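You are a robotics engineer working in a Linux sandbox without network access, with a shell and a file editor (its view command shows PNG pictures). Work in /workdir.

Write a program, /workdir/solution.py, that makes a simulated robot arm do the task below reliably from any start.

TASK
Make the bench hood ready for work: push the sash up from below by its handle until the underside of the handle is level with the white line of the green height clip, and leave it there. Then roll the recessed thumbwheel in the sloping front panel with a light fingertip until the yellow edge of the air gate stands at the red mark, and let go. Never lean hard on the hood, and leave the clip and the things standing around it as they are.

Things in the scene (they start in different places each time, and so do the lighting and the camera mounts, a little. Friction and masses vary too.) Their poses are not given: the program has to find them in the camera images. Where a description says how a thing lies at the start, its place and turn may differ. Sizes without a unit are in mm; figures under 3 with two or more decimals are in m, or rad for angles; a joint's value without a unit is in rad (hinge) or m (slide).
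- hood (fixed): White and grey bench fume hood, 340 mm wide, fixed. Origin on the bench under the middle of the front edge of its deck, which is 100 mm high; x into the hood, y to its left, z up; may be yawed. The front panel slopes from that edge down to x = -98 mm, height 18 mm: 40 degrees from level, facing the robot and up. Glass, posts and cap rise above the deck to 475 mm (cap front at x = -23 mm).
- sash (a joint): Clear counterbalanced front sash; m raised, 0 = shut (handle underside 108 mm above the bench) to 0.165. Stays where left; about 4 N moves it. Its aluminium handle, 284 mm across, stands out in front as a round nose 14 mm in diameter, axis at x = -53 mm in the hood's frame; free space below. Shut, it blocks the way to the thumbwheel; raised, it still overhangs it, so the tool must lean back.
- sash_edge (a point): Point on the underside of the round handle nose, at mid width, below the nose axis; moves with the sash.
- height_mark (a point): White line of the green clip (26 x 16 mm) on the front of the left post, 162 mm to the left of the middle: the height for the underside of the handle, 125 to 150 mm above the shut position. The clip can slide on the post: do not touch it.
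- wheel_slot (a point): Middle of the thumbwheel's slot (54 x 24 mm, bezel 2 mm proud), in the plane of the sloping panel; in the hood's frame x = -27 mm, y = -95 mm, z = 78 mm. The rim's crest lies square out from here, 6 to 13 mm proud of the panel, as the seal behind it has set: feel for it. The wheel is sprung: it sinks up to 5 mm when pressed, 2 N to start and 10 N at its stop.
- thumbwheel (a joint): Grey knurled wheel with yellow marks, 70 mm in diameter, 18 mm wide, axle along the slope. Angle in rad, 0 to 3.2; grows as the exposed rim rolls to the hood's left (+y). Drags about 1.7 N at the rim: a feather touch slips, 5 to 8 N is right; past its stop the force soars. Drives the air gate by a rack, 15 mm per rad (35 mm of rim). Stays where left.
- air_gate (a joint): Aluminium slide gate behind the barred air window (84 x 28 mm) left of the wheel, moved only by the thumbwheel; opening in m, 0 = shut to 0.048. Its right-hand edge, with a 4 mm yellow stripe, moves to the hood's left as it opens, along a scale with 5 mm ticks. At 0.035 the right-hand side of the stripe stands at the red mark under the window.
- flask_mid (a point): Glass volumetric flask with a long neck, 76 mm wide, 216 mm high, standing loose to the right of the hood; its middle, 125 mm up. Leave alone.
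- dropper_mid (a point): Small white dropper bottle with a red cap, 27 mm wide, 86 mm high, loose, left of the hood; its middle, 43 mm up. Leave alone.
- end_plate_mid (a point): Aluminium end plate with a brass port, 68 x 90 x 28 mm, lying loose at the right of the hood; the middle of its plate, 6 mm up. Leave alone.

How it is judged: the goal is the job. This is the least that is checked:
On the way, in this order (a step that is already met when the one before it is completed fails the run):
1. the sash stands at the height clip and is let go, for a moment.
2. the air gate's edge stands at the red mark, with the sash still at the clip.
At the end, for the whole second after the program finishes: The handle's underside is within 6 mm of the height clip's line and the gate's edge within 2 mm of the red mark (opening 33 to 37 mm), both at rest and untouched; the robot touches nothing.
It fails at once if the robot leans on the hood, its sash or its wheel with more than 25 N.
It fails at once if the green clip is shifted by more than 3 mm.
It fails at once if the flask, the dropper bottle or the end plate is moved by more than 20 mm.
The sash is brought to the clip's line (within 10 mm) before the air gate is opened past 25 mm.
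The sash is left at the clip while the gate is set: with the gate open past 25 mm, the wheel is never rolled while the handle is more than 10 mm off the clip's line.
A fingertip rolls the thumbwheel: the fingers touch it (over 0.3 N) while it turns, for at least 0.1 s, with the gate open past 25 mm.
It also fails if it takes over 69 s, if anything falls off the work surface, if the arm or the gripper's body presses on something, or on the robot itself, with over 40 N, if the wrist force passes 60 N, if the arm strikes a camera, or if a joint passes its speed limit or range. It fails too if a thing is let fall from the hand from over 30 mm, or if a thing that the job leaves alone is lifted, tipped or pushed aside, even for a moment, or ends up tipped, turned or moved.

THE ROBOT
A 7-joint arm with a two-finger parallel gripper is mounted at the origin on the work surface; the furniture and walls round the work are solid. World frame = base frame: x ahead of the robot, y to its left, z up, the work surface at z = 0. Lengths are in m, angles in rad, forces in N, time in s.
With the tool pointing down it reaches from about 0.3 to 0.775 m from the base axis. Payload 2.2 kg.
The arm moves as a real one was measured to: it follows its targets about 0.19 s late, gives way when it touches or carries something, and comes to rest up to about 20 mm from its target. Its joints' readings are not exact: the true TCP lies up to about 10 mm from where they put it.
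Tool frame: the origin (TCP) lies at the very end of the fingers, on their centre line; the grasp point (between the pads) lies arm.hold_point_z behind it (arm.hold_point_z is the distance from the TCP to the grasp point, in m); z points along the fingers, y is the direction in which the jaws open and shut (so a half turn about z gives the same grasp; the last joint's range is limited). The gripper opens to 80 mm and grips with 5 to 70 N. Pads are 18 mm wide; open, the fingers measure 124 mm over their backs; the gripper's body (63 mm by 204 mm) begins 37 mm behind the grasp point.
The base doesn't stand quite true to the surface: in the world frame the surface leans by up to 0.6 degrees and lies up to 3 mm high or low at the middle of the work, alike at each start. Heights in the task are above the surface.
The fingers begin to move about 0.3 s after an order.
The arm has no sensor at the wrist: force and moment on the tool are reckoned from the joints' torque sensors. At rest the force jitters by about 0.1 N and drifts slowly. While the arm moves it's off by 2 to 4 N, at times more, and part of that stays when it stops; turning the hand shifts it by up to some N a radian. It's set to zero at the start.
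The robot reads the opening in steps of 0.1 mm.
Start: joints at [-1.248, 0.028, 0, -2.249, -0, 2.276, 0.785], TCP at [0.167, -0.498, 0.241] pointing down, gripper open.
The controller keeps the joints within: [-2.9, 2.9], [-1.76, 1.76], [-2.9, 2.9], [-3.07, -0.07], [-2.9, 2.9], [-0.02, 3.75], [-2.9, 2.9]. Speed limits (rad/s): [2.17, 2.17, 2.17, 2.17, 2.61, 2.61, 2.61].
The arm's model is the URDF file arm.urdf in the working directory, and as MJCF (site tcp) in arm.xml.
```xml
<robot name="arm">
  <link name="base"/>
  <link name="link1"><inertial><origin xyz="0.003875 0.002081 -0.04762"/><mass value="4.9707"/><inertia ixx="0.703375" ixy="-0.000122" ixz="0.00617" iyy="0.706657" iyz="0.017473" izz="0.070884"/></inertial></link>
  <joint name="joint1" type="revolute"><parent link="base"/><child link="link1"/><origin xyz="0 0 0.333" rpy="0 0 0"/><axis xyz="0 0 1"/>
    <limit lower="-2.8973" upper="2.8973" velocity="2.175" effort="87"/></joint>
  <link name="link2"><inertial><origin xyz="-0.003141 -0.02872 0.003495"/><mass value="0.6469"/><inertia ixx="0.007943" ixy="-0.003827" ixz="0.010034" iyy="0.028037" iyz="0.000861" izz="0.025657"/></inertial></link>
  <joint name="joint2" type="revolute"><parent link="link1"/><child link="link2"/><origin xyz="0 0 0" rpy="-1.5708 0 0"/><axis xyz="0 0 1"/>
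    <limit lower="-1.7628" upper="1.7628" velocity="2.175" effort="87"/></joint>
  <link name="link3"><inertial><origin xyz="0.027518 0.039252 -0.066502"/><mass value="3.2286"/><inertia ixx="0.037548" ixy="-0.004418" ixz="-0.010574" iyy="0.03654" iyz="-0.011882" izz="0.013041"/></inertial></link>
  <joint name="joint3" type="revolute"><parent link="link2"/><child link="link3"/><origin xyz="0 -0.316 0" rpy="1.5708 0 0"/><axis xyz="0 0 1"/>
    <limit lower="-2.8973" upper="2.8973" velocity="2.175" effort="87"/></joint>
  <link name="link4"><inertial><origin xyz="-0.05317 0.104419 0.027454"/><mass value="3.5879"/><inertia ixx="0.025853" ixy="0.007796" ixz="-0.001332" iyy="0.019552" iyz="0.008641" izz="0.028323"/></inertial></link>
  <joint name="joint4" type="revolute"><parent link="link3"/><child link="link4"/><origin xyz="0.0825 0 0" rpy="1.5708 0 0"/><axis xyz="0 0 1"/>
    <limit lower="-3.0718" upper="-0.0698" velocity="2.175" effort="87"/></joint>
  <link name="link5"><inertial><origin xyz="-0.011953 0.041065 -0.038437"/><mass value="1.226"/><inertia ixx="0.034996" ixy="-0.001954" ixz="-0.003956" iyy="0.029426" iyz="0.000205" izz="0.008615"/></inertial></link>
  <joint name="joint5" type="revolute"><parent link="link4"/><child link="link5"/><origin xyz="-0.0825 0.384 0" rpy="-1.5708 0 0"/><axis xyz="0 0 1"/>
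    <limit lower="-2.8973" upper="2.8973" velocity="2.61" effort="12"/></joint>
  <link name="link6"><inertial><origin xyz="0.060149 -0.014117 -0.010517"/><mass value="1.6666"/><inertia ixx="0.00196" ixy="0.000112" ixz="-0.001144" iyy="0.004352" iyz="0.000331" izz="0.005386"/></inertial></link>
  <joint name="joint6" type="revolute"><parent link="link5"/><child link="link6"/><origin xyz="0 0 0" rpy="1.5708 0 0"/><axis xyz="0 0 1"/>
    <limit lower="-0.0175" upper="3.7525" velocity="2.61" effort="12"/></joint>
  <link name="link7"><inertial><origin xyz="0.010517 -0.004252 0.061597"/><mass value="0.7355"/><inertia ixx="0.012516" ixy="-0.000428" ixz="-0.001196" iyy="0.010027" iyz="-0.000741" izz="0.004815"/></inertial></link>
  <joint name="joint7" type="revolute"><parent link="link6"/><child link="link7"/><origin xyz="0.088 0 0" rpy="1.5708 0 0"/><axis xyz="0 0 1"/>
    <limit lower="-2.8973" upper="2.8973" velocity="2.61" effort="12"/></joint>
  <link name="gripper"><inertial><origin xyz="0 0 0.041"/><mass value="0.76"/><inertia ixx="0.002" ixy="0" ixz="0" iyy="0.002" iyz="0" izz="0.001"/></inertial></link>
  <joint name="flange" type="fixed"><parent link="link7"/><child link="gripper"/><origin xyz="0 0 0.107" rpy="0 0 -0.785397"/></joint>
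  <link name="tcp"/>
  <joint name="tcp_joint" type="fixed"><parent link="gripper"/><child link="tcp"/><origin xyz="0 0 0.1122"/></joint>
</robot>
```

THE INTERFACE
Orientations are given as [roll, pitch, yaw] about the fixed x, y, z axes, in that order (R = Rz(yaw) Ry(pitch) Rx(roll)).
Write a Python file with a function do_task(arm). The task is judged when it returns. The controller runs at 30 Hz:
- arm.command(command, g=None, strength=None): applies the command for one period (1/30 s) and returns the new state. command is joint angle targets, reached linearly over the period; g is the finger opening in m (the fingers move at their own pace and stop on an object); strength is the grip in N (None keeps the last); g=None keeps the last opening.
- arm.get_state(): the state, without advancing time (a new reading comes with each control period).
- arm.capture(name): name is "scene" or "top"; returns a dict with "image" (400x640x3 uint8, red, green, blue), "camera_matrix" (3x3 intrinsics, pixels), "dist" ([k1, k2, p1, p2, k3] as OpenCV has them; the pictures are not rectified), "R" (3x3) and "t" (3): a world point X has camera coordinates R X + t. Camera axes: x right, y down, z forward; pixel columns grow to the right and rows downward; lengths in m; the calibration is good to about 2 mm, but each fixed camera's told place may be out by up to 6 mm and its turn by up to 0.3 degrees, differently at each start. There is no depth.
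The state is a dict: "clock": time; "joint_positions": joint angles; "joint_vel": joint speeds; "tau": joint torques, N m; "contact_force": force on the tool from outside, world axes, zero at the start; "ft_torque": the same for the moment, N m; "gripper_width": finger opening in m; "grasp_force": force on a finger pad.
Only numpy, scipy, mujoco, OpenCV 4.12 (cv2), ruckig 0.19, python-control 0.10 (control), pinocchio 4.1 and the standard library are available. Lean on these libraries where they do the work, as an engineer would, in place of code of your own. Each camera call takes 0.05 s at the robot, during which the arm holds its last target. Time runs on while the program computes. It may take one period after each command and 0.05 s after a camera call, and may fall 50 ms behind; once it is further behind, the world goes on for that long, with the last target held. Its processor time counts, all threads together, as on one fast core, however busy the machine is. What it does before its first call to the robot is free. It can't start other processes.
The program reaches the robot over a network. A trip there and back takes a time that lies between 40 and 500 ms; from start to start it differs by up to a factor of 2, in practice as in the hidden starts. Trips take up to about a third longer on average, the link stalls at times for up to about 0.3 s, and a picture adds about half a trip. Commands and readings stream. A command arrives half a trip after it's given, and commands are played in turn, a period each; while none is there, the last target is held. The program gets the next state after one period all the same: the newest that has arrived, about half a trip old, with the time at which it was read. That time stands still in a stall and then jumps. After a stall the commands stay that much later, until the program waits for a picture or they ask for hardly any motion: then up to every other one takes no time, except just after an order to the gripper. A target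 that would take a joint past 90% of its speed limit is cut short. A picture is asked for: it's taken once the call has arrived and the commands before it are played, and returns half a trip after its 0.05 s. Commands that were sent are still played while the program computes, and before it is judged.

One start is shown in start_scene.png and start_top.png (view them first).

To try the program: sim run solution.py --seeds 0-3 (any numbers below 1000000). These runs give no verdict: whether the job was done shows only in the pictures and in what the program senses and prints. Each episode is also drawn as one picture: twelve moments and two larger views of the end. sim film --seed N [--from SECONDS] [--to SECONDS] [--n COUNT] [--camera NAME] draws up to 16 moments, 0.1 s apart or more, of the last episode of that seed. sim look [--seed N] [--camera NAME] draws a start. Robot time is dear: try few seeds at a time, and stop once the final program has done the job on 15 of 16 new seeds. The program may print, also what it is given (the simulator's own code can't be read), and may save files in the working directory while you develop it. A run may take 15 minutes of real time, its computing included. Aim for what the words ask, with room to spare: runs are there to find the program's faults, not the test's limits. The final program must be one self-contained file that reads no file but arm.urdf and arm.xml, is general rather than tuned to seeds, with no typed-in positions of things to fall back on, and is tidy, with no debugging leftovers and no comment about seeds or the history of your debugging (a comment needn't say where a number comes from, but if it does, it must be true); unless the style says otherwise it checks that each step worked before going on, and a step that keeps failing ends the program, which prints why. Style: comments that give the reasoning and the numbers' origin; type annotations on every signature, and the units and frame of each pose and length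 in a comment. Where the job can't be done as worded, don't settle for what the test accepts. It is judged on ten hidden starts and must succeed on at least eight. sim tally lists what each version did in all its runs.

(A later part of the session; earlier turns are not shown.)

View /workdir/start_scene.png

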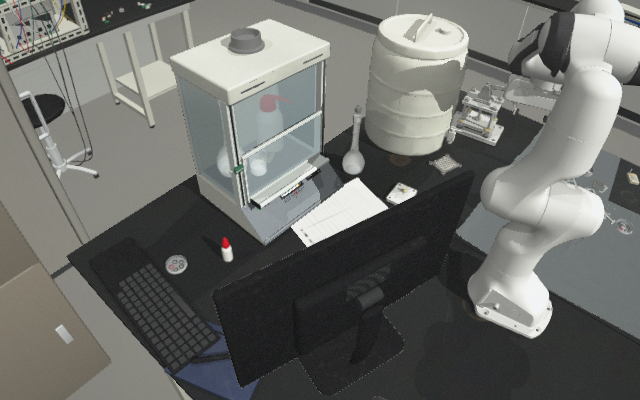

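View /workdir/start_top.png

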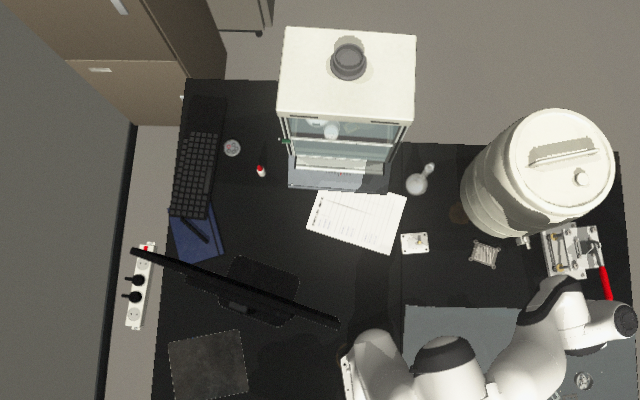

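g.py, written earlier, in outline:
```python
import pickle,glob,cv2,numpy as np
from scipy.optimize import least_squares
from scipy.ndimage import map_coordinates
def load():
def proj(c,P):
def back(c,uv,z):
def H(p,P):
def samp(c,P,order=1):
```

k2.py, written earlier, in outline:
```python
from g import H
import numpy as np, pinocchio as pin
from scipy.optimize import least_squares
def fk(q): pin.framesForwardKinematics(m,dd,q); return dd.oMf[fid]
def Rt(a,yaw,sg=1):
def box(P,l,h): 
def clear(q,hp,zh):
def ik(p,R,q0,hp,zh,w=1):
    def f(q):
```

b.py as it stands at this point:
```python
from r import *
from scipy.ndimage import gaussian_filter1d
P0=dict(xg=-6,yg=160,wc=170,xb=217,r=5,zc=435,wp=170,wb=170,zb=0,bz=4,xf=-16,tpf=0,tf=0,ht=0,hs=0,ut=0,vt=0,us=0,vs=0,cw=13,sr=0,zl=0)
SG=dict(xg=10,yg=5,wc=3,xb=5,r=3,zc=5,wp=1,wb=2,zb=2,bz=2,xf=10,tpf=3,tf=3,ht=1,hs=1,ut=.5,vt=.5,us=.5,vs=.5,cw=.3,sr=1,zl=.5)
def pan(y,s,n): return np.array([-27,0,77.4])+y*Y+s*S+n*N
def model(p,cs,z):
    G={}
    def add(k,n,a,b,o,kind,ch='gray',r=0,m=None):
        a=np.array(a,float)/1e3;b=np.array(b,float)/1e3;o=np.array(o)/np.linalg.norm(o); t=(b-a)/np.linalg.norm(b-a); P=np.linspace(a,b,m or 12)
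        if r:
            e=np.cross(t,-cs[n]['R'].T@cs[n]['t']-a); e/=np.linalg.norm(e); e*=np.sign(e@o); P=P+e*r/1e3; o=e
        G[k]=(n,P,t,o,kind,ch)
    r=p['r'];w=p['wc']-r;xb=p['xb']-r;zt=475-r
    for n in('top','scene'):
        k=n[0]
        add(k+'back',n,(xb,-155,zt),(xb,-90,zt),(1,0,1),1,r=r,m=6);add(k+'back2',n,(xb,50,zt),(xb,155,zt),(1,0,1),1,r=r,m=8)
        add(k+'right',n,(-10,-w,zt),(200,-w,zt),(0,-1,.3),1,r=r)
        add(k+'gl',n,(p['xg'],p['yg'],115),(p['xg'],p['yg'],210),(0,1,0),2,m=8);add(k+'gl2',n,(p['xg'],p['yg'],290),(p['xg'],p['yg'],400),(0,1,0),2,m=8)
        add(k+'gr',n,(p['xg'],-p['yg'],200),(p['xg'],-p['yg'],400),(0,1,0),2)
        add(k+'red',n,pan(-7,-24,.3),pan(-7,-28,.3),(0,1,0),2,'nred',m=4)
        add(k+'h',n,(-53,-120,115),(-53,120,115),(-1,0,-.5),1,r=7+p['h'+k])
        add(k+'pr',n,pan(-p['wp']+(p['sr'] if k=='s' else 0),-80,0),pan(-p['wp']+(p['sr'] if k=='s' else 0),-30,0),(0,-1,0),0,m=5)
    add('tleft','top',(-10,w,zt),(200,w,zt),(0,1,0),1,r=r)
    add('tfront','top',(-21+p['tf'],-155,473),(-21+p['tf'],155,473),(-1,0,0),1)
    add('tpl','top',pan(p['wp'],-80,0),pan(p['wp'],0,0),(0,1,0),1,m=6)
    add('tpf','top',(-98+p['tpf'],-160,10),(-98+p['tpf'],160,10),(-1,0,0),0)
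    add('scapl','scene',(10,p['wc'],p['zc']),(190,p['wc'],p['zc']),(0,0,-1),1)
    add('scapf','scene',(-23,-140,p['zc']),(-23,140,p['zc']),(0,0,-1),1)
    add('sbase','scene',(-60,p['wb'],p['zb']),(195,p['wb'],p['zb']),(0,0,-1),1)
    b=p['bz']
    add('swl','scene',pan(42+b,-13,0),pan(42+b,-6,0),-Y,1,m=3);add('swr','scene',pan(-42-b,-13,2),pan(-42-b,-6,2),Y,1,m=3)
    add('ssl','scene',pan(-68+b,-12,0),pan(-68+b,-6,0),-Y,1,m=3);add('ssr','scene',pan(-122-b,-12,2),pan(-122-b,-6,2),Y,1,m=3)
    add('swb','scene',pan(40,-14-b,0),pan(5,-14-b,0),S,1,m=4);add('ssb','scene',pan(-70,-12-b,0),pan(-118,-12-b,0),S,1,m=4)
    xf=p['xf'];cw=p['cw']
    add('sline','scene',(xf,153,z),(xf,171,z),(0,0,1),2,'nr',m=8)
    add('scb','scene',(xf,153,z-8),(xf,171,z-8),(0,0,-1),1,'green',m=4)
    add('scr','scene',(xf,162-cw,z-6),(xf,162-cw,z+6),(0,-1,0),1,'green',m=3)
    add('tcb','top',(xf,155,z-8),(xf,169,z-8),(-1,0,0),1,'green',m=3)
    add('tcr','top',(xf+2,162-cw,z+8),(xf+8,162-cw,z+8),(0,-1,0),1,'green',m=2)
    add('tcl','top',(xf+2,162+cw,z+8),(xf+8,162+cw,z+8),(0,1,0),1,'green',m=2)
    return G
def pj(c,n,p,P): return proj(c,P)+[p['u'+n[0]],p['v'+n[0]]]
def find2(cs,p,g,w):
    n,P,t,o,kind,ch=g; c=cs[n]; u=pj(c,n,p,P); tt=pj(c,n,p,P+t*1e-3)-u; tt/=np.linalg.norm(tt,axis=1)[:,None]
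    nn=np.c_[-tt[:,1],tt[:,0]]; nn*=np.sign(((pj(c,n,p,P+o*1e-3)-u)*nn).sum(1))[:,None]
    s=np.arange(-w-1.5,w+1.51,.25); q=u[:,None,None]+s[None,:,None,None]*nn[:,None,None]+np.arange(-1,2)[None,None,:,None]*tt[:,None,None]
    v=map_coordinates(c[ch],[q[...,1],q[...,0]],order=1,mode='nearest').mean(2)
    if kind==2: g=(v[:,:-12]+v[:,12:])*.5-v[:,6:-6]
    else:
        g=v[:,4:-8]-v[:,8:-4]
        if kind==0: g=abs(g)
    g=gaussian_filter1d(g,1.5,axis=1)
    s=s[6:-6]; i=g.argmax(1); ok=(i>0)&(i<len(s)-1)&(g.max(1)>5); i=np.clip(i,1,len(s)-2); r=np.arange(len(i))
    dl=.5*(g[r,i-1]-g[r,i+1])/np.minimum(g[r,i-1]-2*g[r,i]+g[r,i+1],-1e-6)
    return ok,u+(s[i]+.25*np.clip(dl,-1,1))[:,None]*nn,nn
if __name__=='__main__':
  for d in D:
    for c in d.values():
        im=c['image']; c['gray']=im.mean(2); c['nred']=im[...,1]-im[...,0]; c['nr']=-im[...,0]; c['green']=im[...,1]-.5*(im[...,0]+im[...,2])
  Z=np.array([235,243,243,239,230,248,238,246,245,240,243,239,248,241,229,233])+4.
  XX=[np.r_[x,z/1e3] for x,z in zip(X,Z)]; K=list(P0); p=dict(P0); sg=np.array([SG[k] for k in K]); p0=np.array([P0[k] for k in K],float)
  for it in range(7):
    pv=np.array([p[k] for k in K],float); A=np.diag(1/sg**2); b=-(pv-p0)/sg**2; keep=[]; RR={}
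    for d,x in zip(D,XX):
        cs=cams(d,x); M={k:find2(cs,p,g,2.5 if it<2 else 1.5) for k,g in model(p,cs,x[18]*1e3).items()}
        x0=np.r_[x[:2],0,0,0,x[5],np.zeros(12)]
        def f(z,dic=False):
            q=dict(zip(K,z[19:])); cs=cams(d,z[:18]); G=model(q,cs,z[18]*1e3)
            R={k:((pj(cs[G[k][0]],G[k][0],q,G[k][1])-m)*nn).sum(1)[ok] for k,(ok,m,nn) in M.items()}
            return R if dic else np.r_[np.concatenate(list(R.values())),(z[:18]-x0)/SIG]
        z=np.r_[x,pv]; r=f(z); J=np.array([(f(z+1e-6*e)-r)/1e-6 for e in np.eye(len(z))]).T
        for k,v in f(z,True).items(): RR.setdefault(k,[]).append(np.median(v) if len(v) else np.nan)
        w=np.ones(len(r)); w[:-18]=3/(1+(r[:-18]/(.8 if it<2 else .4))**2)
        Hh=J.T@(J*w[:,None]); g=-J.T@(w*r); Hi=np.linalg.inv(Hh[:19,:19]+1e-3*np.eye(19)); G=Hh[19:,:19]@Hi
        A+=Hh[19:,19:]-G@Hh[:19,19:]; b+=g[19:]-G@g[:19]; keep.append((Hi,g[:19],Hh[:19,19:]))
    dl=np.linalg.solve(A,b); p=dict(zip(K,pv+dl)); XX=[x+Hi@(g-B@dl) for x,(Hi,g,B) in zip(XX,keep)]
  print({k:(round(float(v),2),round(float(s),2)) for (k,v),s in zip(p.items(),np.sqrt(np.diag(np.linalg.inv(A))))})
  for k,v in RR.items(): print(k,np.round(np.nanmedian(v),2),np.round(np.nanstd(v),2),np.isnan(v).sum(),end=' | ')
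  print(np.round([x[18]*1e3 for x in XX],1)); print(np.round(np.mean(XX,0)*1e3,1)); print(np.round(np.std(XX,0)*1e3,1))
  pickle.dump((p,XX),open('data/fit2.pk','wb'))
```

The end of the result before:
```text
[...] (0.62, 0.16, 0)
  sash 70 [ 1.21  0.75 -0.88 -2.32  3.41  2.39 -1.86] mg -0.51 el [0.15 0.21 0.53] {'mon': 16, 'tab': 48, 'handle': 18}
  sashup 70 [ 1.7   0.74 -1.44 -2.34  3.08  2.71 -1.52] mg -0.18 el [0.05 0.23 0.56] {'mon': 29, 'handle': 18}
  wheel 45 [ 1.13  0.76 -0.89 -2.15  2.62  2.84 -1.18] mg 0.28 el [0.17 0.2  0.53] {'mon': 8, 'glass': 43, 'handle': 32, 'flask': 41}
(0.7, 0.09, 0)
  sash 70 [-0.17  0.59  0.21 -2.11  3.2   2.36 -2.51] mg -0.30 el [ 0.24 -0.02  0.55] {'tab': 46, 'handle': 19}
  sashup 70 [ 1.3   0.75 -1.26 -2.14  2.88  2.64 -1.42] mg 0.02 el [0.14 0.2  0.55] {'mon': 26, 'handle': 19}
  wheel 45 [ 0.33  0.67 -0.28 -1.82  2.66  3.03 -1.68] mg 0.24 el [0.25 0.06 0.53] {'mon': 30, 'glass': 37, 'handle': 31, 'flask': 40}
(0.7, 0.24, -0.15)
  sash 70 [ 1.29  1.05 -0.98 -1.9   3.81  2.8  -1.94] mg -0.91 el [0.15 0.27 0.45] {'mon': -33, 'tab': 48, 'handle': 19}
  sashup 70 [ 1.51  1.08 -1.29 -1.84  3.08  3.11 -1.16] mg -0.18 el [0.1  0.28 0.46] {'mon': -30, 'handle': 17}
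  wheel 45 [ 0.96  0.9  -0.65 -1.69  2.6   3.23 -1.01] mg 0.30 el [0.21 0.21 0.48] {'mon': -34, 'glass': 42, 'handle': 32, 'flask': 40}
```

```bash
cd /workdir; cp data/fit2.pk data/fit2a.pk; python - <<'E'
s=open('b.py').read()
s=s.replace("        add(k+'h',n,(-53,-120,115),(-53,120,115),(-1,0,-.5),1,r=7+p['h'+k])\n","")
import re
s='\n'.join(l for l in s.split('\n') if not any(f"add('{k}'" in l for k in('scb','scr','tcb','tcr','tcl','scapl')))
s=s.replace("xf=-16,tpf","xf=-18.7,tpf").replace("xf=10,","xf=.01,").replace("239,248,241,229,233])+4.","239,248,241,229,233])+6.")
open('b.py','w').write(s)
E
python b.py | grep -v tback; sed -i 's/ut=.5,vt=.5,us=.5,vs=.5/ut=.001,vt=.001,us=.001,vs=.001/' b.py; python b.py
```

```text
{'xg': (-10.22, 0.31), 'yg': (159.8, 0.13), 'wc': (169.14, 0.19), 'xb': (215.46, 0.48), 'r': (5.67, 0.86), 'zc': (436.5, 0.43), 'wp': (170.11, 0.19), 'wb': (166.42, 0.7), 'zb': (4.61, 1.54), 'bz': (4.09, 0.15), 'xf': (-18.7, 0.01), 'tpf': (-0.53, 0.48), 'tf': (-1.89, 0.44), 'ht': (0.0, 1.0), 'hs': (0.0, 1.0), 'ut': (-0.12, 0.31), 'vt': (-0.0, 0.37), 'us': (0.05, 0.35), 'vs': (0.48, 0.34), 'cw': (13.0, 0.3), 'sr': (-0.15, 0.32), 'zl': (0.0, 0.5)}
 254.4 247.7 234.9 238.7]
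[ 6.059e+02  1.776e+02 -2.000e-01 -4.000e-01  1.600e+00 -4.480e+01
  0.000e+00 -0.000e+00 -1.000e-01 -1.000e-01 -0.000e+00  2.000e-01
 -0.000e+00  0.000e+00  5.000e-01 -2.000e-01  1.000e-01 -3.000e-01
  2.460e+02]
[43.6 41.9  0.7  1.8  1.6 94.6  2.   1.2  1.8  1.   0.8  0.6  2.   1.2
  1.6  1.   0.6  0.9  5.7]
{'xg': (-10.22, 0.3), 'yg': (159.77, 0.13), 'wc': (169.14, 0.19), 'xb': (215.5, 0.47), 'r': (5.73, 0.82), 'zc': (436.57, 0.42), 'wp': (170.1, 0.19), 'wb': (166.38, 0.7), 'zb': (4.65, 1.54), 'bz': (4.09, 0.15), 'xf': (-18.7, 0.01), 'tpf': (-0.45, 0.42), 'tf': (-1.86, 0.44), 'ht': (0.0, 1.0), 'hs': (0.0, 1.0), 'ut': (-0.0, 0.0), 'vt': (-0.0, 0.0), 'us': (0.0, 0.0), 'vs': (0.0, 0.0), 'cw': (13.0, 0.3), 'sr': (-0.12, 0.32), 'zl': (0.0, 0.5)}
tback -0.01 0.08 0 | tback2 -0.01 0.09 0 | tright 0.05 0.08 0 | tgl 0.0 0.06 0 | tgl2 0.05 0.05 0 | tgr 0.03 0.06 0 | tred -0.08 0.09 0 | tpr -0.03 0.11 0 | sback -0.01 0.11 0 | sback2 0.01 0.1 0 | sright 0.01 0.07 0 | sgl -0.0 0.05 0 | sgl2 -0.0 0.06 0 | sgr -0.02 0.06 0 | sred 0.12 0.07 0 | spr -0.02 0.13 0 | tleft -0.04 0.09 0 | tfront -0.0 0.07 0 | tpl 0.0 0.08 0 | tpf 0.03 0.07 0 | scapf 0.01 0.07 0 | sbase 0.02 0.08 0 | swl 0.12 0.14 0 | swr -0.03 0.1 0 | ssl -0.03 0.09 0 | ssr -0.12 0.14 0 | swb 0.08 0.09 0 | ssb -0.09 0.1 0 | sline -0.0 0.01 0 | [241.1 247.9 249.4 245.9 236.9 254.4 244.  252.2 251.  244.9 248.4 245.3
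 254.5 247.7 235.  238.8]
[ 6.054e+02  1.782e+02 -3.000e-01 -1.000e-01  1.900e+00 -4.470e+01
 -2.000e-01  1.000e-01 -2.000e-01  1.000e-01  0.000e+00  1.000e-01
  2.000e-01 -1.000e-01  9.000e-01 -5.000e-01  1.000e-01 -3.000e-01
  2.461e+02]
[43.6 41.8  0.7  1.8  1.7 94.6  1.9  1.2  1.8  1.   0.8  0.6  1.9  1.2
  1.6  1.   0.6  0.9  5.7]
```

```bash
cd /workdir; cat > vis.py <<'E'
from __future__ import annotations

from dataclasses import dataclass, replace
from typing import Any, Callable

import cv2
import numpy as np
import pinocchio as pin
from scipy.ndimage import gaussian_filter1d, map_coordinates
from scipy.optimize import least_squares

Array = np.ndarray
MM = 1e-3


class StepFailed(Exception):
    """A step could not be completed; the message says why."""


# ---------------------------------------------------------------------------------------------
# The hood's shape. Hood frame: x into the hood, y to its left, z up from the bench; lengths in m.
# ---------------------------------------------------------------------------------------------
INWARD, LEFT, UP = np.eye(3)
SLOPE = np.radians(40.0)
UP_SLOPE = np.array([np.cos(SLOPE), 0.0, np.sin(SLOPE)])
OUT_OF_PANEL = np.array([-np.sin(SLOPE), 0.0, np.cos(SLOPE)])
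PANEL_ORIGIN = np.array([-27.0, 0.0, 77.4]) * MM  # mid width, level with the wheel's slot
WHEEL_Y = -95 * MM
NOSE_X, NOSE_RADIUS = -53 * MM, 7 * MM
HANDLE_SHUT_Z = 108 * MM  # underside
CAP_Z, CAP_FRONT_X = 475 * MM, -23 * MM
CAP_SIZE = np.array([238.0, 338.0]) * MM  # depth and width, measured in pictures
CLIP_FACE_X, CLIP_Y = -18.7 * MM, 162 * MM  # x measured in pictures


def on_panel(y: float, s: float, n: float) -> Array:
    """Hood-frame point (m): y to the left, s up the slope from the slot, n out of the panel."""
    return PANEL_ORIGIN + y * LEFT + s * UP_SLOPE + n * OUT_OF_PANEL


@dataclass(frozen=True)
class Edge:
    """A straight feature of the hood, in the hood frame (m), and how a camera sees it."""

    camera: str
    points: Array
    across: Array  # direction across the feature; for a "step", towards its darker side
    look: str  # "step", "either" (a step that may go either way) or "groove" (a dark line)
    bold: bool  # has no look-alike within 8 pixels, so it can pull in a rough pose


def hood_edges() -> list[Edge]:
    """Features for the pose fit. Sizes the task does not give were fitted to pictures of the hood."""
    bezel = lambda y, s, n: on_panel(y * MM, s * MM, n * MM) / MM
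    table = [  # camera, the two ends (mm), across, look, bold
        # Outline of the cap, whose edges are rounded.
        ("top", (214.6, -155, 472.3), (214.6, 155, 472.3), INWARD, "step", True),
        ("top", (-10, 169, 470.3), (200, 169, 470.3), LEFT, "step", True),
        ("top", (-10, -169, 470.3), (200, -169, 470.3), -LEFT, "step", True),
        ("top", (-22.9, -155, 473), (-22.9, 155, 473), -INWARD, "step", True),
        ("scene", (212.6, -155, 474.3), (212.6, -90, 474.3), INWARD, "step", True),
        ("scene", (212.6, 50, 474.3), (212.6, 155, 474.3), INWARD, "step", True),
        ("scene", (-10, -166.4, 474.1), (200, -166.4, 474.1), -LEFT, "step", True),
        ("scene", (-23, -140, 436.6), (-23, 140, 436.6), -UP, "step", False),
        # Outline of the base and of the sloping panel.
        ("top", (-88, 170, 26), (-27, 170, 77.4), LEFT, "step", True),
        ("top", (-98.5, -160, 10), (-98.5, 160, 10), -INWARD, "either", False),
        ("scene", (-60, 166.4, 4.7), (195, 166.4, 4.7), -UP, "step", True),
        # Lower sides of the dark bezels round the air window and the wheel's slot.
        ("scene", bezel(40, -18, 0), bezel(5, -18, 0), UP_SLOPE, "step", False),
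        ("scene", bezel(-70, -16, 0), bezel(-118, -16, 0), UP_SLOPE, "step", False),
    ]
    for camera in ("top", "scene"):
        table += [  # The panel's right side, and the posts' black grooves clear of the clip.
            (camera, (-88, -170, 26), (-50, -170, 58), -LEFT, "either", False),
            (camera, (-10.2, 159.8, 115), (-10.2, 159.8, 210), LEFT, "groove", True),
            (camera, (-10.2, 159.8, 290), (-10.2, 159.8, 400), LEFT, "groove", True),
            (camera, (-10.2, -159.8, 200), (-10.2, -159.8, 400), LEFT, "groove", camera == "scene"),
        ]
    edges = []
    for camera, a, b, across, look, bold in table:
        count = max(4, int(np.linalg.norm(np.subtract(b, a)) / 15))  # a sample every 15 mm
        edges.append(Edge(camera, np.linspace(a, b, count) * MM, across, look, bold))
    return edges


# ---------------------------------------------------------------------------------------------
# Vision
# ---------------------------------------------------------------------------------------------
@dataclass(frozen=True)
class View:
    """A picture and its camera: a point X (m, world or hood frame) is at R X + t in the camera."""

    image: Array
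    K: Array
    dist: Array
    R: Array
    t: Array

    @property
    def eye(self) -> Array:
        """The camera's place (m, in the view's frame)."""
        return -self.R.T @ self.t

    def project(self, points: Array) -> Array:
        """Pixels (column, row) of points (m, in the view's frame)."""
        seen = points.reshape(-1, 3) @ self.R.T + self.t
        pixels = cv2.projectPoints(seen, np.zeros(3), np.zeros(3), self.K, self.dist)[0]
        return pixels.reshape(*points.shape[:-1], 2)

    def onto_plane(self, pixels: Array, origin: Array, normal: Array) -> Array:
        """Where the pixels' rays meet a plane (m, in the view's frame)."""
        flat = cv2.undistortPoints(pixels.reshape(-1, 1, 2).astype(float), self.K, self.dist)
        rays = np.c_[flat.reshape(-1, 2), np.ones(len(flat))] @ self.R
        return self.eye + rays * ((origin - self.eye) @ normal / (rays @ normal))[:, None]

    def colours(self, points: Array) -> Array:
        """Red, green and blue, interpolated, at points (m, in the view's frame)."""
        where = np.moveaxis(self.project(points), -1, 0)[::-1]
        return np.stack([map_coordinates(self.image[..., k], where, order=1) for k in range(3)], -1)


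def photograph(arm: Any, camera: str, count: int) -> View:
    """World-frame view, the mean of several pictures so as to thin out the sensor's noise."""
    shots = [arm.capture(camera) for _ in range(count)]
    image = np.mean([shot["image"] for shot in shots], axis=0, dtype=np.float32)
    return View(image, *(np.asarray(shots[0][k], float) for k in ("camera_matrix", "dist", "R", "t")))


def peak(x: Array, y: Array) -> float:
    """Place of the maximum of y on the even grid x, refined by a parabola; NaN at the grid's ends."""
    i = int(np.argmax(y))
    if i in (0, len(y) - 1):
        return float("nan")
    return float(x[i] + (x[1] - x[0]) * 0.5 * (y[i - 1] - y[i + 1]) / (y[i - 1] - 2 * y[i] + y[i + 1]))


def rough_hood_pose(top: View) -> Array:
    """The hood's x, y (m) and yaw (rad) in the world, from the white rectangle of its cap."""
    grey = top.image.mean(axis=2)
    best_misfit, best = 20 * MM, None
    for level in range(110, 250, 15):  # the lighting varies, so no one threshold will do
        mask = cv2.morphologyEx((grey > level).astype(np.uint8), cv2.MORPH_OPEN, np.ones((3, 3)))
        for contour in cv2.findContours(mask, cv2.RETR_LIST, cv2.CHAIN_APPROX_SIMPLE)[0]:
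            if cv2.contourArea(contour) < 3000:  # the cap covers some 13000 pixels
                continue
            outline = top.onto_plane(contour, CAP_Z * UP, UP)[:, :2].astype(np.float32)
            centre, size, degrees = cv2.minAreaRect(outline)
            misfit = np.abs(np.sort(size) - CAP_SIZE).max()
            if misfit < best_misfit and cv2.contourArea(outline) > 0.9 * size[0] * size[1]:
                yaw = np.radians(degrees + (90 if size[0] > size[1] else 0))
                inward = np.array([np.cos(yaw), np.sin(yaw)])
                inward *= np.sign(inward @ centre)  # the hood faces the robot
                origin = centre - inward * (CAP_FRONT_X + CAP_SIZE[0] / 2)
                best_misfit, best = misfit, np.r_[origin, np.arctan2(inward[1], inward[0])]
    if best is None:
        raise StepFailed("the hood's cap is not to be seen from above")
    return best


def find_edge(view: View, grey: Array, edge: Edge, reach: float) -> tuple[Array, Array, Array]:
    """Search `reach` pixels across an edge: the model points found, their pixels and normals."""
    pixels = view.project(edge.points)
    along = np.gradient(pixels, axis=0)
    along /= np.linalg.norm(along, axis=1, keepdims=True)
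    normal = along[:, ::-1] * [-1, 1]
    normal *= np.sign((view.project(edge.points + MM * edge.across) - pixels)[0] @ normal[0])
    offsets = np.arange(-reach - 1.5, reach + 1.51, 0.25)
    grid = (pixels[:, None, None] + offsets[:, None, None] * normal[:, None, None]
            + np.arange(-1, 2)[:, None] * along[:, None, None])
    profile = map_coordinates(grey, [grid[..., 1], grid[..., 0]], order=1, mode="nearest").mean(axis=2)
    if edge.look == "groove":  # darker than 1.5 pixels to either side
        score = (profile[:, :-12] + profile[:, 12:]) / 2 - profile[:, 6:-6]
    else:  # fall in brightness over one pixel
        score = profile[:, 4:-8] - profile[:, 8:-4]
    score = gaussian_filter1d(np.abs(score) if edge.look == "either" else score, 1.5, axis=1)
    shift = np.array([peak(offsets[6:-6], row) for row in score])
    found = np.isfinite(shift) & (score.max(axis=1) > 5)  # grey levels; the noise is about 2
    return edge.points[found], (pixels + shift[:, None] * normal)[found], normal[found]


def locate_hood(views: dict[str, View]) -> tuple[pin.SE3, View]:
    """The hood's pose in the world, and the scene view re-expressed in the hood frame.

    The cameras' told poses disagree by several pixels, so each gets a correction, fitted along with
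    the hood's pose. The hood-frame view is then good to a fraction of a pixel, though the pose in
    the world is only good to a few mm.
    """
    x, y, yaw = rough_hood_pose(views["top"])
    # Unknowns (m, rad): hood x, y, z, roll, pitch, yaw; then shift and turn of each camera.
    prior = np.r_[x, y, 0, 0, 0, yaw, np.zeros(12)]
    spread = np.array([1, 1, 0.002, 0.005, 0.005, 1] + 2 * (3 * [0.003] + 3 * [0.002]))  # from the task's bounds
    greys = {name: view.image.mean(axis=2) for name, view in views.items()}

    def hood_views(p: Array) -> dict[str, View]:
        result = {}
        for name, error in (("top", p[6:12]), ("scene", p[12:])):
            R = pin.exp3(error[3:]) @ views[name].R
            result[name] = replace(views[name], R=R @ pin.rpy.rpyToMatrix(p[3:6]),
                                   t=R @ (p[:3] - views[name].eye - error[:3]))
        return result

    def misses(p: Array, matches: dict[str, list[Array]]) -> Array:
        return np.concatenate([((view.project(matches[name][0]) - matches[name][1]) * matches[name][2]).sum(axis=1)
                               for name, view in hood_views(p).items()])

    def cost(p: Array, matches: dict[str, list[Array]], scale: float) -> Array:
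        miss = misses(p, matches) / scale  # Cauchy loss on the pixels, plain squares on the priors
        return np.r_[0.6 * np.sign(miss) * np.sqrt(np.log1p(miss**2)), (p - prior) / spread]

    edges, fit = hood_edges(), prior
    for reach in (9.0, 4.0, 2.0, 1.5):  # pixels
        matches = {}
        for name, view in hood_views(fit).items():
            hits = [find_edge(view, greys[name], e, reach) for e in edges if e.camera == name and (e.bold or reach < 3)]
            matches[name] = [np.concatenate(part) for part in zip(*hits)]
        fit = least_squares(cost, fit, args=(matches, reach / 4), x_scale=0.003, max_nfev=12).x
    share = np.sum(np.abs(misses(fit, matches)) < 0.6) / sum(len(e.points) for e in edges)
    if share < 0.7:
        raise StepFailed(f"only {share:.0%} of the hood's edges fit the pictures")
    return pin.SE3(pin.rpy.rpyToMatrix(fit[3:6]), fit[:3]), hood_views(fit)["scene"]


def clip_height(view: View) -> float:
    """Height (m, hood frame) of the clip's white line."""
    z = np.arange(210, 290, 0.25) * MM
    across = CLIP_Y + np.linspace(-9, 9, 13) * MM
    red, green, blue = view.colours(CLIP_FACE_X * INWARD + z[:, None, None] * UP + across[:, None] * LEFT).mean(axis=1).T
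    greenness = green - (red + blue) / 2
    if greenness.max() < 10:
        raise StepFailed("the green clip is not to be seen")
    # Seen from above, the greenest part is the clip's top; the line shows 5 to 20 mm below that.
    near = np.abs(z - (z[np.argmax(greenness)] - 12.5 * MM)) < 8 * MM
    ridge = red - (np.roll(red, 18) + np.roll(red, -18)) / 2  # against the green 4.5 mm either side
    height = peak(z[near], gaussian_filter1d(ridge, 3)[near])
    if not abs(height - HANDLE_SHUT_Z - 137.5 * MM) < 17 * MM:  # the task's 125 to 150 mm, and a margin
        raise StepFailed("the clip's white line is not to be seen")
    return height
E
cat > tv.py <<'E'
from vis import *
import g,time,pickle
p,XX=pickle.load(open('data/fit2.pk','rb'))
for i,d in enumerate(g.load()):
    V={n:View(c['image'],c['camera_matrix'],c['dist'],c['R'],c['t']) for n,c in d.items()}
    t=time.process_time(); T,v=locate_hood(V); z=clip_height(v); t=time.process_time()-t
    print(np.round((T.translation-XX[i][:3])*1e3,1),round(z*1e3,1),round((z-XX[i][18])*1e3,1),round(t,2))
E
python tv.py
```

```text
[-0.1 -0.2 -0. ] 241.1 0.1 0.1
[ 0.  -0.1 -0.1] 248.0 0.1 0.1
[-0.1  0.1  0.1] 249.3 -0.1 0.1
[-0.1  0.1  0.1] 246.0 0.0 0.09
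[-0.1 -0.1  0. ] 236.8 -0.1 0.1
[0.1 0.1 0.1] 254.3 -0.1 0.11
[0.1 0.1 0. ] 243.7 -0.3 0.11
[-0. -0.  0.] 252.4 0.2 0.09
[ 0.1 -0.   0. ] 251.0 -0.0 0.1
[-0.1  0.1  0. ] 244.9 0.0 0.1
[-0.3 -0.2 -0.1] 248.5 0.1 0.09
[-0.  -0.2  0.1] 245.3 0.0 0.1
[-0.3  0.   0.2] 254.2 -0.2 0.09
[-0.  -0.2 -0. ] 247.9 0.2 0.09
[-0.  0. -0.] 234.9 -0.1 0.1
[-0.1  0.  -0. ] 238.9 0.1 0.09
```

```bash
cd /workdir; cat > kin.py <<'E'


# ---------------------------------------------------------------------------------------------
# Kinematics
# ---------------------------------------------------------------------------------------------
class Kinematics:
    """The arm's model. Poses are of the TCP in the world frame (m); joint angles are in rad."""

    # Posture for work low down in front. The elbow's swivel (joint 3) is held near zero, which
    # keeps the elbow over the robot's own work space and out of the furniture beside it.
    POSTURE = np.array([0.0, 0.4, 0.0, -2.5, 0.0, 3.5, np.pi / 4])
    POSTURE_WEIGHT = np.array([0.0, 0.0, 3.0, 0.0, 1.0, 0.0, 0.0])

    def __init__(self) -> None:
        self.model = pin.buildModelFromUrdf("arm.urdf")
        self.data = self.model.createData()
        self.tcp = self.model.getFrameId("tcp")

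    def pose(self, q: Array) -> pin.SE3:
        pin.framesForwardKinematics(self.model, self.data, q)
        return self.data.oMf[self.tcp].copy()

    def jacobian(self, q: Array) -> Array:
        return pin.computeFrameJacobian(self.model, self.data, q, self.tcp, pin.LOCAL_WORLD_ALIGNED)

    def margin(self, q: Array) -> float:
        """Least distance of any joint from its limits (rad)."""
        return float(np.minimum(q - self.model.lowerPositionLimit, self.model.upperPositionLimit - q).min())

    def solve(self, goal: pin.SE3, q: Array) -> Array:
        """Joint angles for a pose, by Newton steps from q, as near POSTURE as the pose allows."""
        for _ in range(100):
            now, J = self.pose(q), self.jacobian(q)
            error = np.r_[goal.translation - now.translation, pin.log3(goal.rotation @ now.rotation.T)]
            kkt = np.block([[np.diag(self.POSTURE_WEIGHT + 0.5), J.T], [J, -1e-7 * np.eye(6)]])
            step = np.linalg.solve(kkt, np.r_[self.POSTURE_WEIGHT * (self.POSTURE - q), error])[:7]
            q = q + step * min(1.0, 0.2 / max(np.abs(step).max(), 1e-9))
            if np.abs(step).max() < 2e-5:
                return q
        raise StepFailed("a pose at the hood is out of the arm's reach")


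def tool_pose(position: Array, lean: float) -> pin.SE3:
    """TCP pose in the hood frame (m): jaws across the hood, leaning back from upright by `lean` (rad)."""
    fingers = np.sin(lean) * INWARD - np.cos(lean) * UP
    return pin.SE3(np.c_[np.cross(-LEFT, fingers), -LEFT, fingers], position)
E
cat > tk.py <<'E'
exec(open('vis.py').read()+open('kin.py').read())
from k2 import clear,desc,HP,H
K=Kinematics()
def nose(z,a,d=.019,gap=0,y=-.095):
    s=np.array([np.cos(a),0,np.sin(a)]);u=np.array([-np.sin(a),0,np.cos(a)])
    return tool_pose(np.array([NOSE_X,y,z+.007])-(.0162+gap)*s-d*u,a)
for hp in HP+[(.7,.24,.15),(.7,.09,.15)]:
    T=pin.SE3(pin.rpy.rpyToMatrix(0,0,hp[2]),np.array([hp[0],hp[1],0])); print(hp)
    def best(f,mx):
        for a in np.radians(np.arange(mx,20,-1)):
            q=K.solve(T*f(a),K.POSTURE)
            if K.margin(q)>.08: return a,q
    for nm,f,mx,zh in [('panel',lambda a:tool_pose(on_panel(-.095,-.062,-.005),a),40,.108),('sash',lambda a:nose(.108,a,gap=.02),60,.108),('up',lambda a:nose(.25,a),75,.25),('wheel',lambda a:tool_pose(on_panel(-.095,0,0.003),a),40,.233),('hov',lambda a:tool_pose(on_panel(-.095,-.062,.09),a),40,.108)]:
        a,q=best(f,mx); print('  ',nm,round(np.degrees(a)),desc(q,hp,zh))
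E
python tk.py
```

```text
(0.54, 0.09, -0.15)
   panel 27 [ 0.16  0.47 -0.06 -2.72  0.19  3.66  0.86] mg 0.10 el [0.22 0.03 0.58] {'mon': 59, 'tab': 39, 'handle': 12, 'flask': 41}
   sash 31 [ 0.18  0.33 -0.05 -2.8   0.26  3.66  0.81] mg 0.09 el [0.18 0.03 0.61] {'handle': 25, 'flask': 42}
   up 47 [ 0.19 -0.06  0.02 -2.86  0.56  3.65  0.54] mg 0.10 el [0.06 0.01 0.65] {'handle': 17}
   wheel 33 [ 0.16  0.4  -0.06 -2.68  0.24  3.64  0.8 ] mg 0.11 el [0.2  0.03 0.59] {'glass': 25, 'handle': 11, 'flask': 41}
   hov 30 [ 0.24  0.14 -0.04 -2.98  0.36  3.64  0.78] mg 0.09 el [0.12 0.03 0.63] {'mon': 15}
(0.54, 0.09, 0.15)
   panel 29 [-0.19  0.51  0.07 -2.64 -0.22  3.65  0.71] mg 0.10 el [ 0.22 -0.04  0.57] {'tab': 37, 'handle': 14, 'flask': 42}
   sash 33 [-0.21  0.38  0.07 -2.72 -0.29  3.67  0.76] mg 0.08 el [ 0.19 -0.04  0.6 ] {'handle': 25, 'flask': 43}
   up 48 [-0.23  0.02  0.01 -2.77 -0.58  3.66  1.04] mg 0.09 el [ 0.09 -0.02  0.65] {'handle': 18}
   wheel 35 [-0.19  0.45  0.07 -2.59 -0.27  3.65  0.78] mg 0.11 el [ 0.21 -0.03  0.58] {'glass': 27, 'handle': 16, 'flask': 41}
   hov 32 [-0.28  0.2   0.05 -2.9  -0.38  3.66  0.79] mg 0.09 el [ 0.14 -0.04  0.63] {'mon': 55}
(0.54, 0.24, 0.15)
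   panel 30 [ 0.39  0.54 -0.05 -2.6   0.15  3.65  0.83] mg 0.10 el [0.22 0.08 0.56] {'mon': 42, 'tab': 37, 'handle': 16, 'flask': 42}
   sash 34 [ 0.4   0.41 -0.05 -2.67  0.2   3.67  0.8 ] mg 0.08 el [0.19 0.07 0.59] {'mon': 47, 'handle': 26, 'flask': 43}
   up 49 [ 0.41  0.06 -0.01 -2.74  0.38  3.67  0.62] mg 0.09 el [0.09 0.04 0.64] {'mon': 40, 'handle': 18}
   wheel 36 [ 0.38  0.48 -0.05 -2.55  0.19  3.65  0.79] mg 0.11 el [0.2  0.08 0.58] {'mon': 49, 'glass': 28, 'handle': 19, 'flask': 41}
   hov 33 [ 0.44  0.23 -0.04 -2.87  0.26  3.67  0.78] mg 0.08 el [0.14 0.06 0.62] {'mon': -3}
(0.54, 0.24, -0.15)
   panel 32 [ 0.78  0.56 -0.19 -2.6   0.63  3.64  0.95] mg 0.11 el [0.18 0.16 0.56] {'mon': 17, 'tab': 35, 'handle': 18, 'flask': 42}
   sash 35 [ 0.8   0.44 -0.16 -2.63  0.82  3.65  0.77] mg 0.10 el [0.16 0.14 0.58] {'mon': 3, 'handle': 26, 'flask': 43}
   up 42 [ 0.66  0.11  0.04 -2.46  1.63  3.67 -0.15] mg 0.08 el [0.09 0.07 0.64] {'mon': 51, 'glass': 58, 'handle': 17}
   wheel 38 [ 0.73  0.51 -0.16 -2.53  0.77  3.67  0.75] mg 0.08 el [0.18 0.14 0.57] {'mon': 30, 'glass': 30, 'handle': 23, 'flask': 41}
   hov 34 [ 0.89  0.29 -0.09 -2.75  1.08  3.66  0.64] mg 0.10 el [0.11 0.13 0.61] {'mon': -33}
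(0.62, 0.16, 0)
   panel 34 [ 0.23  0.62 -0.05 -2.46  0.16  3.66  0.82] mg 0.09 el [0.24 0.05 0.54] {'mon': 43, 'tab': 34, 'handle': 21, 'flask': 43}
   sash 37 [ 0.24  0.5  -0.05 -2.52  0.19  3.66  0.79] mg 0.09 el [0.22 0.05 0.57] {'mon': 52, 'handle': 26, 'flask': 43}
   up 51 [ 0.26  0.18 -0.04 -2.59  0.34  3.67  0.63] mg 0.09 el [0.13 0.03 0.63] {'handle': 18}
   wheel 40 [ 0.23  0.57 -0.06 -2.4   0.19  3.66  0.78] mg 0.09 el [0.23 0.05 0.55] {'mon': 47, 'glass': 32, 'handle': 28, 'flask': 41}
   hov 35 [ 0.28  0.31 -0.05 -2.73  0.25  3.65  0.77] mg 0.11 el [0.17 0.04 0.61] {}
(0.7, 0.09, 0)
   panel 40 [-0.02  0.74  0.   -2.23 -0.01  3.67  0.78] mg 0.08 el [ 0.27 -0.    0.51] {'mon': 54, 'tab': 29, 'handle': 28, 'flask': 44}
   sash 42 [-0.02  0.64  0.   -2.28 -0.01  3.65  0.79] mg 0.10 el [ 0.26 -0.    0.54] {'handle': 26, 'flask': 44}
   up 55 [-0.02  0.36  0.   -2.35 -0.02  3.67  0.79] mg 0.08 el [ 0.19 -0.    0.6 ] {'handle': 18}
   wheel 40 [-0.02  0.67  0.01 -2.14 -0.01  3.51  0.79] mg 0.24 el [ 0.26 -0.    0.53] {'mon': 59, 'glass': 32, 'handle': 28, 'flask': 41}
   hov 40 [-0.02  0.45  0.   -2.52 -0.02  3.67  0.79] mg 0.09 el [ 0.21 -0.    0.58] {}
(0.7, 0.24, -0.15)
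   panel 40 [ 0.72  0.81 -0.3  -2.14  0.6   3.54  0.88] mg 0.21 el [0.23 0.17 0.49] {'mon': -14, 'tab': 29, 'handle': 28, 'flask': 44}
   sash 46 [ 0.64  0.74 -0.19 -2.14  0.77  3.66  0.66] mg 0.09 el [0.23 0.15 0.51] {'mon': 0, 'handle': 27, 'flask': 44}
   up 52 [ 0.53  0.45 -0.02 -2.07  1.28  3.67 -0.01] mg 0.09 el [0.18 0.11 0.58] {'mon': 47, 'handle': 18}
   wheel 40 [ 0.79  0.77 -0.47 -2.09  0.42  3.39  1.03] mg 0.37 el [0.22 0.17 0.51] {'mon': -9, 'glass': 32, 'handle': 28, 'flask': 41}
   hov 40 [ 0.82  0.54 -0.27 -2.34  0.94  3.55  0.57] mg 0.20 el [0.17 0.15 0.56] {'mon': 29}
(0.7, 0.24, 0.15)
   panel 40 [ 0.27  0.78 -0.04 -2.13  0.09  3.61  0.79] mg 0.15 el [0.27 0.07 0.5 ] {'mon': 22, 'tab': 29, 'handle': 28, 'flask': 44}
   sash 45 [ 0.27  0.71 -0.03 -2.17  0.1   3.67  0.78] mg 0.09 el [0.26 0.07 0.52] {'mon': 29, 'handle': 26, 'flask': 44}
   up 56 [ 0.28  0.42 -0.03 -2.25  0.15  3.65  0.72] mg 0.10 el [0.2  0.05 0.59] {'mon': 58, 'handle': 18}
   wheel 40 [ 0.28  0.72 -0.06 -2.03  0.08  3.45  0.8 ] mg 0.30 el [0.26 0.07 0.52] {'mon': 27, 'glass': 32, 'handle': 28, 'flask': 41}
   hov 40 [ 0.29  0.49 -0.04 -2.42  0.12  3.61  0.77] mg 0.14 el [0.21 0.06 0.57] {'mon': 51}
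(0.7, 0.09, 0.15)
   panel 40 [-0.21  0.77  0.1  -2.16 -0.27  3.62  0.76] mg 0.13 el [ 0.27 -0.05  0.5 ] {'tab': 29, 'handle': 28, 'flask': 44}
   sash 44 [-0.21  0.69  0.1  -2.2  -0.31  3.65  0.81] mg 0.10 el [ 0.26 -0.05  0.52] {'handle': 26, 'flask': 44}
   up 56 [-0.22  0.41  0.09 -2.26 -0.45  3.67  0.99] mg 0.08 el [ 0.2  -0.04  0.59] {'handle': 18}
   wheel 40 [-0.24  0.71  0.17 -2.08 -0.25  3.46  0.76] mg 0.29 el [ 0.26 -0.05  0.52] {'glass': 32, 'handle': 28, 'flask': 41}
   hov 40 [-0.26  0.48  0.11 -2.44 -0.36  3.62  0.83] mg 0.13 el [ 0.21 -0.05  0.57] {}
```

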